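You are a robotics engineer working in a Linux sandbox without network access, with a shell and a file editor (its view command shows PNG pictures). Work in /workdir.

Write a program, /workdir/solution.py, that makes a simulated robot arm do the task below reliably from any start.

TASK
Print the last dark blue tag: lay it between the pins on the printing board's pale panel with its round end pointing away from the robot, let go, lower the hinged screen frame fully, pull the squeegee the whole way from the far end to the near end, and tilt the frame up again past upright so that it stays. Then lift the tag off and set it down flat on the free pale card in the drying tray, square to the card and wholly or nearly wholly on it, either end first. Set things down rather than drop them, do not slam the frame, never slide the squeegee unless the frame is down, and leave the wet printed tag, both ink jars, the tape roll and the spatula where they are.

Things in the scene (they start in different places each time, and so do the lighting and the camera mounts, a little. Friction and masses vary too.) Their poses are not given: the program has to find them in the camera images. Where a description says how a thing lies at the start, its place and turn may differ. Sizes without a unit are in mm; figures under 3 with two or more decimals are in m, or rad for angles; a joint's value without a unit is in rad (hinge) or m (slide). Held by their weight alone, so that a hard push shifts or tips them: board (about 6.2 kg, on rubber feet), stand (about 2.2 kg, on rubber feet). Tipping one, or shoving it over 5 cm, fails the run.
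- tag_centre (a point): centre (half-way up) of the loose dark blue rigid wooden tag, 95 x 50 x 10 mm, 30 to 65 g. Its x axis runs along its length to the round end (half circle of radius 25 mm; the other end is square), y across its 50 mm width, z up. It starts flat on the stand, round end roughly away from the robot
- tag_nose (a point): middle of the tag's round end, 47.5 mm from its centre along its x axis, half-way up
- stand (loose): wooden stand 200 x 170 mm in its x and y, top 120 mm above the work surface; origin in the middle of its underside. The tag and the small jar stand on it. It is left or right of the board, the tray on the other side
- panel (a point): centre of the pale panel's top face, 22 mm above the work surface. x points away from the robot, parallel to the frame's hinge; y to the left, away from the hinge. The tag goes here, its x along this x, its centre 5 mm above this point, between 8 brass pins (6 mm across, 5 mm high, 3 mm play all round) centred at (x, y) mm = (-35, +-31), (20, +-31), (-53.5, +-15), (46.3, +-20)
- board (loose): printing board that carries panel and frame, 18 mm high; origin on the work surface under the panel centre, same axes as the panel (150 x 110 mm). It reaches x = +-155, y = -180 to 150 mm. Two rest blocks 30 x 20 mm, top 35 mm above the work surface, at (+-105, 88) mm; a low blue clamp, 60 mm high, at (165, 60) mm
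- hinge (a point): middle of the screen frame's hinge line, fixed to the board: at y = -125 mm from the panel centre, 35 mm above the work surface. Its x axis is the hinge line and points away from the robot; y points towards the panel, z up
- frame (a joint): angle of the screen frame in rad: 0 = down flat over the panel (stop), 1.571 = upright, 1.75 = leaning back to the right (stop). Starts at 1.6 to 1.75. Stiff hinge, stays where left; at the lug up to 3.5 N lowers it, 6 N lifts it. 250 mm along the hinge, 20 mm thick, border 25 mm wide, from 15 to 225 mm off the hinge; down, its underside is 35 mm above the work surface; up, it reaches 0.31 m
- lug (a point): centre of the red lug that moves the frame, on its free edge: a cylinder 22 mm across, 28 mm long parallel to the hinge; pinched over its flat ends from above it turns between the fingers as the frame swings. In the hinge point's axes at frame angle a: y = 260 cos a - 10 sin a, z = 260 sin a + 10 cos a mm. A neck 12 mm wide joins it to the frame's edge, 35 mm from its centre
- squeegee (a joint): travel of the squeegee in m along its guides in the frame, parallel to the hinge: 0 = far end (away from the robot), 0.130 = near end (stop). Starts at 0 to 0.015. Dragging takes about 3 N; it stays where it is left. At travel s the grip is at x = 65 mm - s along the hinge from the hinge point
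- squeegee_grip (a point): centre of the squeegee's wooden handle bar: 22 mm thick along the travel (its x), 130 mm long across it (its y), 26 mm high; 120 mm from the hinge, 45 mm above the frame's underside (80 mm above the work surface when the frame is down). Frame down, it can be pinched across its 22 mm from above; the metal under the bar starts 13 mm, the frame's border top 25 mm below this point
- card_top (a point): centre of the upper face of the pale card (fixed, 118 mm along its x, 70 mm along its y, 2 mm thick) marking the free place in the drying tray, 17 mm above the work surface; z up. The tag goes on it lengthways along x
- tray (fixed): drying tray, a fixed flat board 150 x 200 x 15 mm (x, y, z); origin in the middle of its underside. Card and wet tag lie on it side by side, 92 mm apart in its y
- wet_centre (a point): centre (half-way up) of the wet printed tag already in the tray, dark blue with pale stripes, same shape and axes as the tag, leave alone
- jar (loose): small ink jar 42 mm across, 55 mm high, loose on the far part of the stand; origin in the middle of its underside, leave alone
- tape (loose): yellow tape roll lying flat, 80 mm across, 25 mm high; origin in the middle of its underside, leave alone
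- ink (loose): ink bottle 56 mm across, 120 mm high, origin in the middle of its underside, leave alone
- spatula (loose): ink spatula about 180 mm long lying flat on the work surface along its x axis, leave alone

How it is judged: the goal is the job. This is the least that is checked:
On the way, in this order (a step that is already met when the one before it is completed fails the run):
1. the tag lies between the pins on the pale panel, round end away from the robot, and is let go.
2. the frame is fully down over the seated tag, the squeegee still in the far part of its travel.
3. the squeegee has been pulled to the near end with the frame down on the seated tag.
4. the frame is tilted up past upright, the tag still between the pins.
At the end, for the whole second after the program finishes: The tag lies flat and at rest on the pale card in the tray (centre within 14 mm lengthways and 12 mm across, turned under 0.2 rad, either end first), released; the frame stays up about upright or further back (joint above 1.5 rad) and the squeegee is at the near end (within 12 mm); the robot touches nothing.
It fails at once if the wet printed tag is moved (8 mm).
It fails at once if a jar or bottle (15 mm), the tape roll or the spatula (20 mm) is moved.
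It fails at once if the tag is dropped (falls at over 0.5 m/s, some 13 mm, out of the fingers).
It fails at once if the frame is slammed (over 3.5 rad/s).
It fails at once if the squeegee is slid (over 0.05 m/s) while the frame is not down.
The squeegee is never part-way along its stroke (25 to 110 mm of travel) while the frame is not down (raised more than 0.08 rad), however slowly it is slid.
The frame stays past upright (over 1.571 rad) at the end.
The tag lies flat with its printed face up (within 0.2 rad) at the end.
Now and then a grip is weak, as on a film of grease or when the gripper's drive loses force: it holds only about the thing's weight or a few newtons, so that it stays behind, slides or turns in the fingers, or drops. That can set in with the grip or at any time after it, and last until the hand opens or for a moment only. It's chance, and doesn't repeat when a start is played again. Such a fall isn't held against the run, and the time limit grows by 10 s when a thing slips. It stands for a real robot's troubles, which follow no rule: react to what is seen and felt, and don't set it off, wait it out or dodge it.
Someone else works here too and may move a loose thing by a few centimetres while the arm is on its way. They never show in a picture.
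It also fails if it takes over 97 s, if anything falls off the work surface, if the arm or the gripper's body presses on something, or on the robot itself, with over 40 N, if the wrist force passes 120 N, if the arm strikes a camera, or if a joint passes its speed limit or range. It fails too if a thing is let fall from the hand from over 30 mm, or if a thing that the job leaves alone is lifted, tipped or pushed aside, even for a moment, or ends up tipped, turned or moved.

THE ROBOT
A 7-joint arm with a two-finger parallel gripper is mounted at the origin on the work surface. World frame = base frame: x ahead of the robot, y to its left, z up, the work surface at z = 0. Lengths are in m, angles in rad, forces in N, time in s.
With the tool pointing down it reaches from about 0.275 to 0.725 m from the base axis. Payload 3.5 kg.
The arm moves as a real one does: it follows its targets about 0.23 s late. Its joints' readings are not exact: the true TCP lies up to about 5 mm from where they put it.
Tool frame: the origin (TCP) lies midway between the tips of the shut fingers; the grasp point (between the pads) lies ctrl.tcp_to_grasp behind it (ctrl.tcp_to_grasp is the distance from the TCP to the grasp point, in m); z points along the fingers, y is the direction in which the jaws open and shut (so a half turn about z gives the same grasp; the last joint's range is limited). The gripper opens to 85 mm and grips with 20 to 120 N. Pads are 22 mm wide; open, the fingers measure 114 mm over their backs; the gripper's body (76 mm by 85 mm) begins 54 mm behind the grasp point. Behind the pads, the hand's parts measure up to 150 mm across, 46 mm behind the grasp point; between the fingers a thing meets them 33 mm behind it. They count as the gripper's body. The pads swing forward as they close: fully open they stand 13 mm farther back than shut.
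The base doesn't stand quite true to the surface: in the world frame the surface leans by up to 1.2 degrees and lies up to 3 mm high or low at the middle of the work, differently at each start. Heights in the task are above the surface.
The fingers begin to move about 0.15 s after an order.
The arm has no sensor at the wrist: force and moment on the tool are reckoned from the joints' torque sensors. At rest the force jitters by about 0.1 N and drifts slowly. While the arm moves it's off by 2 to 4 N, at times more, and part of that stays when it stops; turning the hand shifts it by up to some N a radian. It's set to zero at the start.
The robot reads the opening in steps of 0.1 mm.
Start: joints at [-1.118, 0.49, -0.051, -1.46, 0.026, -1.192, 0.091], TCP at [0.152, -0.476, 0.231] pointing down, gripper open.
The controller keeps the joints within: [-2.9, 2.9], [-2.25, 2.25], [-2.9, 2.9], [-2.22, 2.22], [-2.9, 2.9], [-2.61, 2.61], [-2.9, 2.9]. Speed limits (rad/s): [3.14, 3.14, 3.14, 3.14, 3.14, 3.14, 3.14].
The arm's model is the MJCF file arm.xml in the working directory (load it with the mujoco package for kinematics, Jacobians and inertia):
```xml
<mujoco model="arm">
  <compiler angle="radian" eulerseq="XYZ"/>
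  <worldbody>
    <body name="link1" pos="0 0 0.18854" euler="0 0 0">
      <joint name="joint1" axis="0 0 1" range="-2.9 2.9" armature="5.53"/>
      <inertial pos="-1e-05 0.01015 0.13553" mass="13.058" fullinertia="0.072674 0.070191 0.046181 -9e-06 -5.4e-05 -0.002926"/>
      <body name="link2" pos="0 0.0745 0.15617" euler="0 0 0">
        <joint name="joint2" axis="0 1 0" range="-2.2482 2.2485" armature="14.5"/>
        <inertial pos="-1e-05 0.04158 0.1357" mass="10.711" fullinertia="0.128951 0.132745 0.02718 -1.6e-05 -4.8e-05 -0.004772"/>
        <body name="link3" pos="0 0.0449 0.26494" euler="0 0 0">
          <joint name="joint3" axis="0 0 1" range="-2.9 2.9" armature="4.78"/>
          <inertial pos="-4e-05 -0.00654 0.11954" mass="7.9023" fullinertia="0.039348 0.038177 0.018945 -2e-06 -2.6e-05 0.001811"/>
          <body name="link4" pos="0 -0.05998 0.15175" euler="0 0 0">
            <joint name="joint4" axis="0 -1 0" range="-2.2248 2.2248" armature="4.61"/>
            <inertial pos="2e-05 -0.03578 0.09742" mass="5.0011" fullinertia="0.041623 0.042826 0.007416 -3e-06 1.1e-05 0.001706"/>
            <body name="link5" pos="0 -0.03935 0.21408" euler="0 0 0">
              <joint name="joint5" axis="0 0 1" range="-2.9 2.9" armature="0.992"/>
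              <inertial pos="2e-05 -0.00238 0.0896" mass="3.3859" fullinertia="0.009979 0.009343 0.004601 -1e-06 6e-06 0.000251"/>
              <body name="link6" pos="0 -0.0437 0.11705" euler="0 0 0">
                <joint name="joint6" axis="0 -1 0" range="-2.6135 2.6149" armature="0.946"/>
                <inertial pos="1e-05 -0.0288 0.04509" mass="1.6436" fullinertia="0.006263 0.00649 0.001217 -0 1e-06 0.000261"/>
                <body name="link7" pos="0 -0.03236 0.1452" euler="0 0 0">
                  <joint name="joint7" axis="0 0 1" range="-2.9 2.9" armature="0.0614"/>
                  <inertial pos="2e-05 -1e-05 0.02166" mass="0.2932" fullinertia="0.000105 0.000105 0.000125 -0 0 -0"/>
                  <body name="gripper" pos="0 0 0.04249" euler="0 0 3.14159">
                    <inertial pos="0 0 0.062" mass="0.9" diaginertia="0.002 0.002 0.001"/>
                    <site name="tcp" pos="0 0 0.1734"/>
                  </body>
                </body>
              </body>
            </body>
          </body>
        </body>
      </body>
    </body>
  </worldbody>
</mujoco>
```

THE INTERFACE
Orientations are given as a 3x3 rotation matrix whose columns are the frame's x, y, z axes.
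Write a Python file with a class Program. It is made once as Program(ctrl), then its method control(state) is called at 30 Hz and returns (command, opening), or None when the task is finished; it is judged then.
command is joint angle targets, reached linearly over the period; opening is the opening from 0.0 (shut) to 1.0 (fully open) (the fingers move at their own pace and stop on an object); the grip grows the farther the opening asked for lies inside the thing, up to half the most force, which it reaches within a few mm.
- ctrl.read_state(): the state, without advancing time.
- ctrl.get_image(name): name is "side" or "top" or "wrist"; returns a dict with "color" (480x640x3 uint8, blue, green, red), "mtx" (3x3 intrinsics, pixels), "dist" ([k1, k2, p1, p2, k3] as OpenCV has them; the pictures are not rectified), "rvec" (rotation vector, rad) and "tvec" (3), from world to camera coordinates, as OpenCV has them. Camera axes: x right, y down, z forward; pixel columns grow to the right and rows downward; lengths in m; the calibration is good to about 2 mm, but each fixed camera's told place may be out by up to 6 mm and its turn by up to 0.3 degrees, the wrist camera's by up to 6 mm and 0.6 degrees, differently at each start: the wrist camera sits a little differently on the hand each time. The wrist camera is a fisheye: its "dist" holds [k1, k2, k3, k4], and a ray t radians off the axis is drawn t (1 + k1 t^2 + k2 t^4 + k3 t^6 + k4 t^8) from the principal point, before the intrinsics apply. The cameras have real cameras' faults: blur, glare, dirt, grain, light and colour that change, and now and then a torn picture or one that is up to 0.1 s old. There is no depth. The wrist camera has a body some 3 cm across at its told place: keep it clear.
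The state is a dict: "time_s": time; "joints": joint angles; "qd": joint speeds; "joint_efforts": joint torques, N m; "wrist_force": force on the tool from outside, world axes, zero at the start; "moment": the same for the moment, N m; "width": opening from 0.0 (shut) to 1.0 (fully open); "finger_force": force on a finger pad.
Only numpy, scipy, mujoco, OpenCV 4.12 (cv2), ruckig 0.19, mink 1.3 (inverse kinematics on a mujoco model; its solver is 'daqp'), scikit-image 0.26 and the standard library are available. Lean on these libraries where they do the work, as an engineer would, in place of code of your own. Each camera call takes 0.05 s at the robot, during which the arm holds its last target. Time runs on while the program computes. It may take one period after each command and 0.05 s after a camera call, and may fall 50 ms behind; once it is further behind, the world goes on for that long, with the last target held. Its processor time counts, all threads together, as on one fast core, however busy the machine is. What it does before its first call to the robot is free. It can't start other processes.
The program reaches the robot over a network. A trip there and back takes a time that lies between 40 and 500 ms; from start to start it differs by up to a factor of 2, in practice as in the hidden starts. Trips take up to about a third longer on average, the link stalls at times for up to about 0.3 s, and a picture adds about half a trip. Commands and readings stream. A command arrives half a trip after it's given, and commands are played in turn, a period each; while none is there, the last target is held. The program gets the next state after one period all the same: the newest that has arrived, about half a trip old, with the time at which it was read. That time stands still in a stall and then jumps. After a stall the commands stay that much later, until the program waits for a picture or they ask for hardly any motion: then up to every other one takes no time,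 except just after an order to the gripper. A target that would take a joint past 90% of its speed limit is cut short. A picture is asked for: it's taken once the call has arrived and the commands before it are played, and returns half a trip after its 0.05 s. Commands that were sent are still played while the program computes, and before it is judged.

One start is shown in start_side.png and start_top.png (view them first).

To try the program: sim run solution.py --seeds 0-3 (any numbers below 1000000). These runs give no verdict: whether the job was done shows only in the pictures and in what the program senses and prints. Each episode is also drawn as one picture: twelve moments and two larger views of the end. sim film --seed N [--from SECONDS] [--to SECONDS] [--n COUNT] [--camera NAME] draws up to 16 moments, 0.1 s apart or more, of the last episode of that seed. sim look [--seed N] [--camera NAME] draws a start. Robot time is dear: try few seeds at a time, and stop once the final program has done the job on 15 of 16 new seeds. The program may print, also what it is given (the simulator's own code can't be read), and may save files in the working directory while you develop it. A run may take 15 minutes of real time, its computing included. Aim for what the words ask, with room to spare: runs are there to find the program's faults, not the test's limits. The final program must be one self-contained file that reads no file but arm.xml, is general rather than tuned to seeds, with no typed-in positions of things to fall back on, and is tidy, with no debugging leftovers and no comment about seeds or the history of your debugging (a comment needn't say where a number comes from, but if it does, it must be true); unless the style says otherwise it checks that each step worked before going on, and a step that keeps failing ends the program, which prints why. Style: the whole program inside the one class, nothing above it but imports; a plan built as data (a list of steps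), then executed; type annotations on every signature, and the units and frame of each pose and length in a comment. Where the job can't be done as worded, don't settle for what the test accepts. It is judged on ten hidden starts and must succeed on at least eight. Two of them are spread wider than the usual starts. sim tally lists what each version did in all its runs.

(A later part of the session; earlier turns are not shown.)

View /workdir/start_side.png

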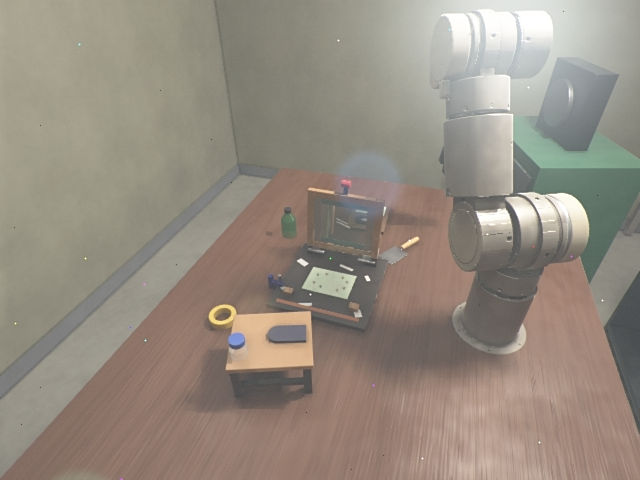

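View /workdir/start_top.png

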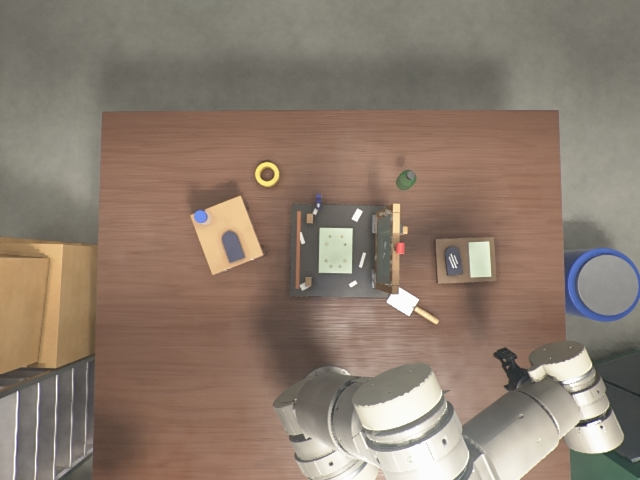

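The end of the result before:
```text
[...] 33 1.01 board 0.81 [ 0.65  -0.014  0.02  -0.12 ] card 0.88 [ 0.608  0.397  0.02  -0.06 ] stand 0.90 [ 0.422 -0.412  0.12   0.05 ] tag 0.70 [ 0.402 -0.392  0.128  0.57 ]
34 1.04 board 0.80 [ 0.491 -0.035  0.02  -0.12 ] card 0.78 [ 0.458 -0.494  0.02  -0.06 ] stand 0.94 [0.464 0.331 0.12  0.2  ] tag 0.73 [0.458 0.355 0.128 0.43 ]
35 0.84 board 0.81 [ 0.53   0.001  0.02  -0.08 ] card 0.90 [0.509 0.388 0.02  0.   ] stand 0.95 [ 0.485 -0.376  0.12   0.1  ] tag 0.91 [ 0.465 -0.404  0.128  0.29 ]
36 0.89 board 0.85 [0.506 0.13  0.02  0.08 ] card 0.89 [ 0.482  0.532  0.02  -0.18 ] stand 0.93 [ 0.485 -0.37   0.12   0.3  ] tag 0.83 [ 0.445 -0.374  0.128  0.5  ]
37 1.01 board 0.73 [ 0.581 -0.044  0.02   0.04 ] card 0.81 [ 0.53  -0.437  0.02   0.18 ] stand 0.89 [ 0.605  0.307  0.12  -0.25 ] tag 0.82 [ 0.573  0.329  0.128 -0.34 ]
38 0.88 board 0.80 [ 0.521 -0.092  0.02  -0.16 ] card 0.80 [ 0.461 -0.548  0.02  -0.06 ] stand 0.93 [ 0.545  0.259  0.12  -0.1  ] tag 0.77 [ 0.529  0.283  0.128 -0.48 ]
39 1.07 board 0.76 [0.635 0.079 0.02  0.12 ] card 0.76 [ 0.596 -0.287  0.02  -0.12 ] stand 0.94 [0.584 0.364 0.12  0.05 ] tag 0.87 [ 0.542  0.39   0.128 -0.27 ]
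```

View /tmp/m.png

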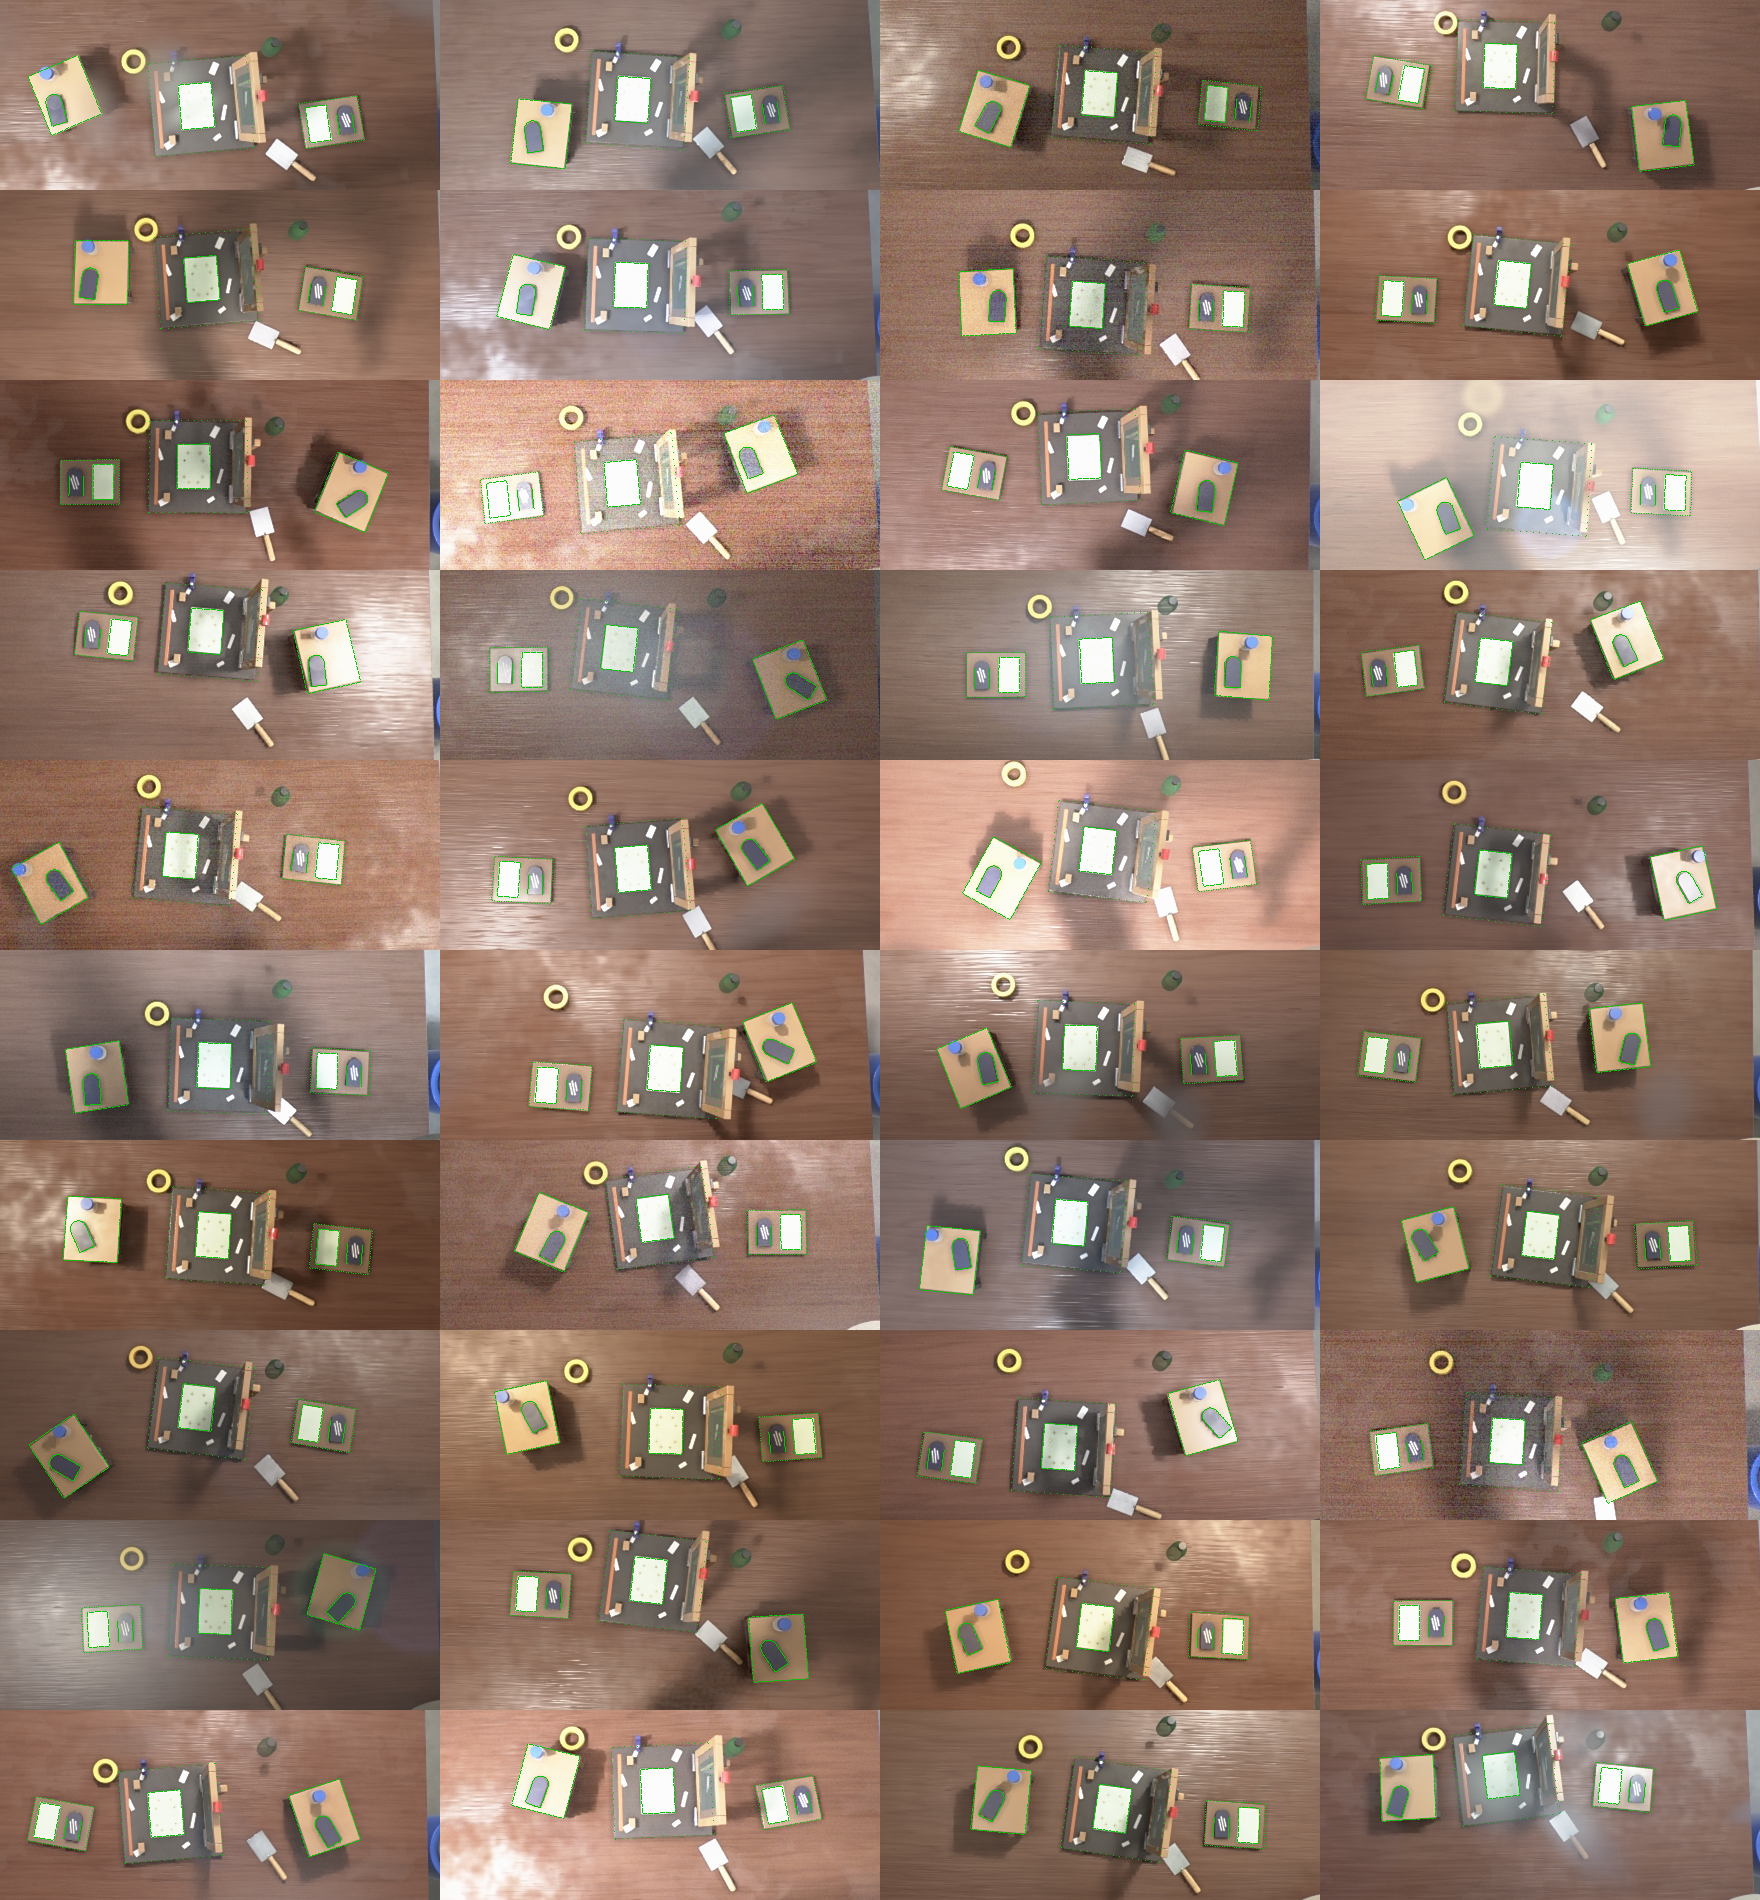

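```bash
cd /workdir; cp dev/base.py dev/p1.py; cat >> dev/p1.py <<'E'
class Program(Base):
    def __init__(s,ctrl):
        np.set_printoptions(precision=4,suppress=True);cv2.setNumThreads(1)
        s.setup(ctrl); s.views=[]; s.log=[]; s.gen=s.run()
    def control(s,st):
        s.log.append((st,s.target.copy(),s.opening,s.ik.q)); return Base.control(s,st)
    def snap(s,label,n='wrist'):
        v=s.view(s.ctrl.get_image(n),n=='wrist'); v['label']=label; v['q']=s.ctrl.read_state()['joints']; v['t']=s.ctrl.read_state()['time_s'];v['target']=s.target.copy(); s.views.append(v)
        if n=='wrist':
            R,p=s.fk(v['q']); print(label,v['t'],R.T@(v['eye']-p),p-s.target[:3],s.state['wrist_force'])
        return v
    def at(s,p,x,y,z,a=0):
        c,n=np.cos(p[3]),np.sin(p[3]); return p+[c*x-n*y,n*x+c*y,z,a]
    def go(s,label,*g):
        yield from s.move(*g); yield from s.wait(.6); return s.snap(label)
    def touch(s):
        f0=s.state['wrist_force'][2]
        for _ in range(150):
            s.target[2]-=.006/30; yield
            if s.state['wrist_force'][2]-f0>7: break
        print('touch',s.hand(),s.target,s.state['time_s']); s.target[2]+=.001
        yield from s.wait(.6)
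    def run(s):
        s.snap('start');s.snap('side','side')
        r=s.survey(s.snap('top','top')); b,c,t=r['board'][1],r['card'][1],r['tag'][1]
        up=lambda p:np.r_[p[:2],.35,p[3]]
        v=yield from s.go('tag_hi',up(s.target),up(s.at(t,-.06,0,0)),s.at(t,-.06,0,.08))
        sc,t=s.match(*s.field(v,t,(.09,.09),.001),s.tag(),t[3]+np.arange(-.2,.2,.02));print(sc,t)
        v=yield from s.go('tag_lo',s.at(t,-.003,0,.02))
        s.opening=.8
        yield from s.go('tag_lo2',s.at(t,-.003,0,-.005)); yield from s.touch(); s.snap('touched')
        yield from s.move(s.at(s.target,0,0,.0065))
        for o in np.arange(.7,.45,-.003):
            s.opening=o; yield
        yield from s.go('held',s.at(s.target,0,0,.04))
        v=yield from s.go('panel_hi',up(s.target),up(s.at(b,-.11,0,0)),s.at(b,-.11,0,.08))
        sc,b=s.match(*s.field(v,b,(.12,.12),.001),s.rect(.15,.11),b[3]+np.arange(-.1,.1,.01));print(sc,b)
        yield from s.go('panel_lo',s.at(b,-.003,0,.02)); yield from s.touch(); s.snap('placed'); s.opening=1; yield from s.wait(.6)
        yield from s.go('seated',s.at(b,0,0,.06),s.at(b,-.06,0,.12))
        yield from s.go('lug_a',up(s.target),s.at(b,0,-.11,.33,-np.pi/2))
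        yield from s.go('lug_b',s.at(b,0,-.17,.32,np.pi/2)); s.snap('side2','side')
        yield from s.go('card',up(s.target),up(s.at(c,-.1,0,0)),s.at(c,-.1,0,.08))
        pickle.dump((s.views,s.log,dict(b=b,c=c,t=t)),open(f'/workdir/dev/p1_{int(b[0]*1000)}.pkl','wb'))
E
sim run dev/p1.py --seeds 0-2; ls dev pics
```

```text
seed 0: ran (34.83 s, 0.94 s of it while the program computed)
  peaks (forces smoothed over 0.04 s; joint_speed as a share of its limit): {'wrist_N': 16.85, 'joint_speed': 0.59}
  printed:
    start 0.1333 [ 0.0781 -0.0187 -0.1438] [-0. -0.  0.] [0. 0. 0.]
    tag_hi 5.4833 [ 0.0781 -0.0187 -0.144 ] [-0.0001  0.0002  0.0003] [-7.494  -3.8571  0.5265]
    0.5913285613059998 [0.474 0.446 0.128 0.22 ]
    tag_lo 6.9583 [ 0.078  -0.0189 -0.1439] [ 0.     -0.      0.0003] [-7.5549 -3.4464  0.2518]
    tag_lo2 8.175 [ 0.0781 -0.0186 -0.1438] [0.0003 0.0001 0.0007] [-6.0794 -3.3278  3.412 ]
    touch [0.4714 0.4455 0.1236 0.2208] [0.4711 0.4453 0.1208 0.22  ] 8.5417
    touched 9.3167 [ 0.0781 -0.0186 -0.1438] [0.0004 0.0003 0.0017] [-10.337   -5.288   16.5183]
    held 13.7333 [ 0.0782 -0.0184 -0.1437] [ 0.0001 -0.0002 -0.0002] [-6.5669 -3.5455 -2.0059]
    panel_hi 17.3 [ 0.0783 -0.0185 -0.1443] [ 0.0005 -0.0001  0.0005] [-5.5617 -2.4452  0.1083]
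    0.5171799659729004 [0.493 0.02  0.02  0.08 ]
    panel_lo 18.9417 [ 0.078  -0.0187 -0.144 ] [-0.0001  0.0005  0.0001] [-7.9222 -3.7229 -0.7345]
    touch [0.4902 0.0195 0.0299 0.0798] [0.49   0.0198 0.0276 0.08  ] 21.0
    placed 21.7917 [ 0.0781 -0.0186 -0.1438] [0.0008 0.0003 0.0002] [-7.1493  0.2403  6.5164]
    seated 24.3417 [ 0.0784 -0.0183 -0.1434] [ 0.     -0.     -0.0001] [-5.135  -3.6352 -1.2131]
    lug_a 27.3 [ 0.078  -0.0186 -0.1438] [-0.0001  0.0003  0.    ] [-0.9376 -0.0864 -0.9137]
    lug_b 30.375 [ 0.0783 -0.0183 -0.1438] [-0.0001  0.0001 -0.0001] [-3.8627 -7.9546 -0.2   ]
    card 33.4833 [ 0.0784 -0.0185 -0.1447] [ 0.0006 -0.0002  0.0008] [-6.7646 -2.5767  1.7627]
seed 1: ran (35.07 s, 0.85 s of it while the program computed)
  peaks (forces smoothed over 0.04 s; joint_speed as a share of its limit): {'wrist_N': 18.3, 'joint_speed': 0.62}
  printed:
    start 0.125 [ 0.0781 -0.0187 -0.1438] [-0. -0.  0.] [0. 0. 0.]
    tag_hi 5.1083 [ 0.0781 -0.0187 -0.1441] [-0.      0.0002  0.0003] [0.6906 4.9827 1.0947]
    0.7708690166473389 [0.4   0.356 0.128 0.13 ]
    tag_lo 6.5667 [ 0.078  -0.0187 -0.144 ] [-0.0001  0.0001  0.0003] [-1.4747  5.1892  0.6199]
    tag_lo2 7.775 [ 0.0781 -0.0186 -0.1439] [0.0001 0.0001 0.0002] [0.4168 4.7704 1.7603]
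    touch [0.3971 0.3556 0.1171 0.1293] [0.397  0.3556 0.1148 0.13  ] 9.1417
    touched 9.9333 [ 0.0781 -0.0186 -0.1438] [ 0.0002 -0.      0.0011] [-5.1276  3.9801 19.8677]
    held 14.3417 [ 0.0781 -0.0186 -0.1437] [-0.0002  0.0001 -0.0002] [ 2.0317  5.9038 -2.4734]
    panel_hi 17.6667 [ 0.0782 -0.0187 -0.1442] [ 0.0005 -0.0001  0.0006] [1.6264 5.1195 1.3836]
    0.8310592770576477 [ 0.52   0.048  0.02  -0.09 ]
    panel_lo 19.375 [ 0.078  -0.0187 -0.1439] [-0.0001  0.0005  0.0001] [ 0.73    2.9861 -0.4143]
    touch [ 0.5173  0.0483  0.0275 -0.0901] [ 0.517   0.0483  0.0252 -0.09  ] 21.8417
    placed 22.6083 [ 0.0781 -0.0186 -0.1438] [ 0.0007 -0.0001  0.0008] [-0.1678  3.3979 13.8523]
    seated 24.9083 [ 0.0782 -0.0186 -0.1437] [ 0.0002 -0.0002 -0.0002] [ 2.8465  4.6401 -0.346 ]
    lug_a 27.7417 [ 0.078  -0.0186 -0.1439] [-0.0002  0.0003  0.0001] [-1.7986  0.9459 -0.6782]
    lug_b 30.7333 [ 0.0782 -0.0186 -0.1439] [0.     0.     0.0001] [-2.6485  9.0563  0.4025]
    card 33.725 [ 0.0783 -0.0186 -0.1441] [ 0.     -0.0005  0.0004] [0.6165 5.019  1.7603]
seed 2: ran (35.49 s, 0.83 s of it while the program computed)
  peaks (forces smoothed over 0.04 s; joint_speed as a share of its limit): {'wrist_N': 26.51, 'joint_speed': 0.59}; upsets: ['board was moved 19 mm at 16.1 s']
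  printed:
    start 0.1 [ 0.0781 -0.0187 -0.1438] [-0. -0.  0.] [0. 0. 0.]
    tag_hi 4.8667 [ 0.0781 -0.0186 -0.144 ] [-0.      0.0003  0.0004] [1.6335 1.0995 3.0439]
    0.828195333480835 [ 0.445  0.291  0.128 -0.48 ]
    tag_lo 6.2667 [ 0.078  -0.0187 -0.144 ] [0.     0.0002 0.0003] [-0.9211  1.1225  2.0703]
    tag_lo2 7.4333 [ 0.0781 -0.0186 -0.1439] [ 0.0002 -0.0001  0.0002] [0.1263 0.4946 2.0235]
    touch [ 0.4425  0.2924  0.1188 -0.4795] [ 0.4423  0.2924  0.1166 -0.48  ] 8.5
    touched 9.2333 [ 0.0781 -0.0186 -0.1438] [0.0003 0.0001 0.0011] [-5.479  -1.4179 18.2637]
    held 13.6167 [ 0.0781 -0.0186 -0.1436] [-0.0001 -0.0002 -0.0003] [-0.01    0.0765 -2.1037]
    panel_hi 17.0833 [ 0.0782 -0.0186 -0.144 ] [ 0.0002 -0.0002  0.0003] [0.9834 0.7975 0.0975]
    0.947734534740448 [ 0.547 -0.066  0.02  -0.08 ]
    panel_lo 18.7417 [ 0.0779 -0.0187 -0.1441] [-0.      0.0008  0.    ] [-1.5661  2.0545  0.2763]
    touch [ 0.5442 -0.066   0.0224 -0.0802] [ 0.544  -0.0658  0.0194 -0.08  ] 22.175
    placed 22.9167 [ 0.0781 -0.0186 -0.1438] [ 0.0007 -0.0005  0.0019] [-5.8169  3.6032 26.7809]
    seated 25.325 [ 0.0782 -0.0186 -0.1438] [ 0.0001 -0.     -0.0001] [ 1.4216 -0.5631  0.0003]
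    lug_a 28.0833 [ 0.078  -0.0186 -0.1439] [-0.0001  0.0003  0.0001] [-0.8459  0.1079  0.4285]
    lug_b 31.125 [ 0.0781 -0.0186 -0.1438] [ 0.0001  0.0001 -0.0001] [-2.1659  2.3547  0.0019]
    card 34.1667 [ 0.0782 -0.0186 -0.1441] [-0.0001 -0.0005  0.0006] [0.0164 0.1805 1.7746]
seed 0 drawn, picture: /workdir/pics/film_4_0.png
seed 1 drawn, picture: /workdir/pics/film_4_1.png
seed 2 drawn, picture: /workdir/pics/film_4_2.png
3 run
dev:
base.py
looks
p0.pkl
p0.py
p1.py
p1_493.pkl
p1_520.pkl
p1_547.pkl
t1.py

pics:
film_4_0.png
film_4_1.png
film_4_2.png
look_1.png
look_10.png
look_11.png
look_12.png
look_13.png
look_14.png
look_15.png
look_16.png
look_17.png
look_18.png
look_19.png
look_2.png
look_3.png
look_4.png
look_5.png
look_6.png
look_7.png
look_8.png
look_9.png
```

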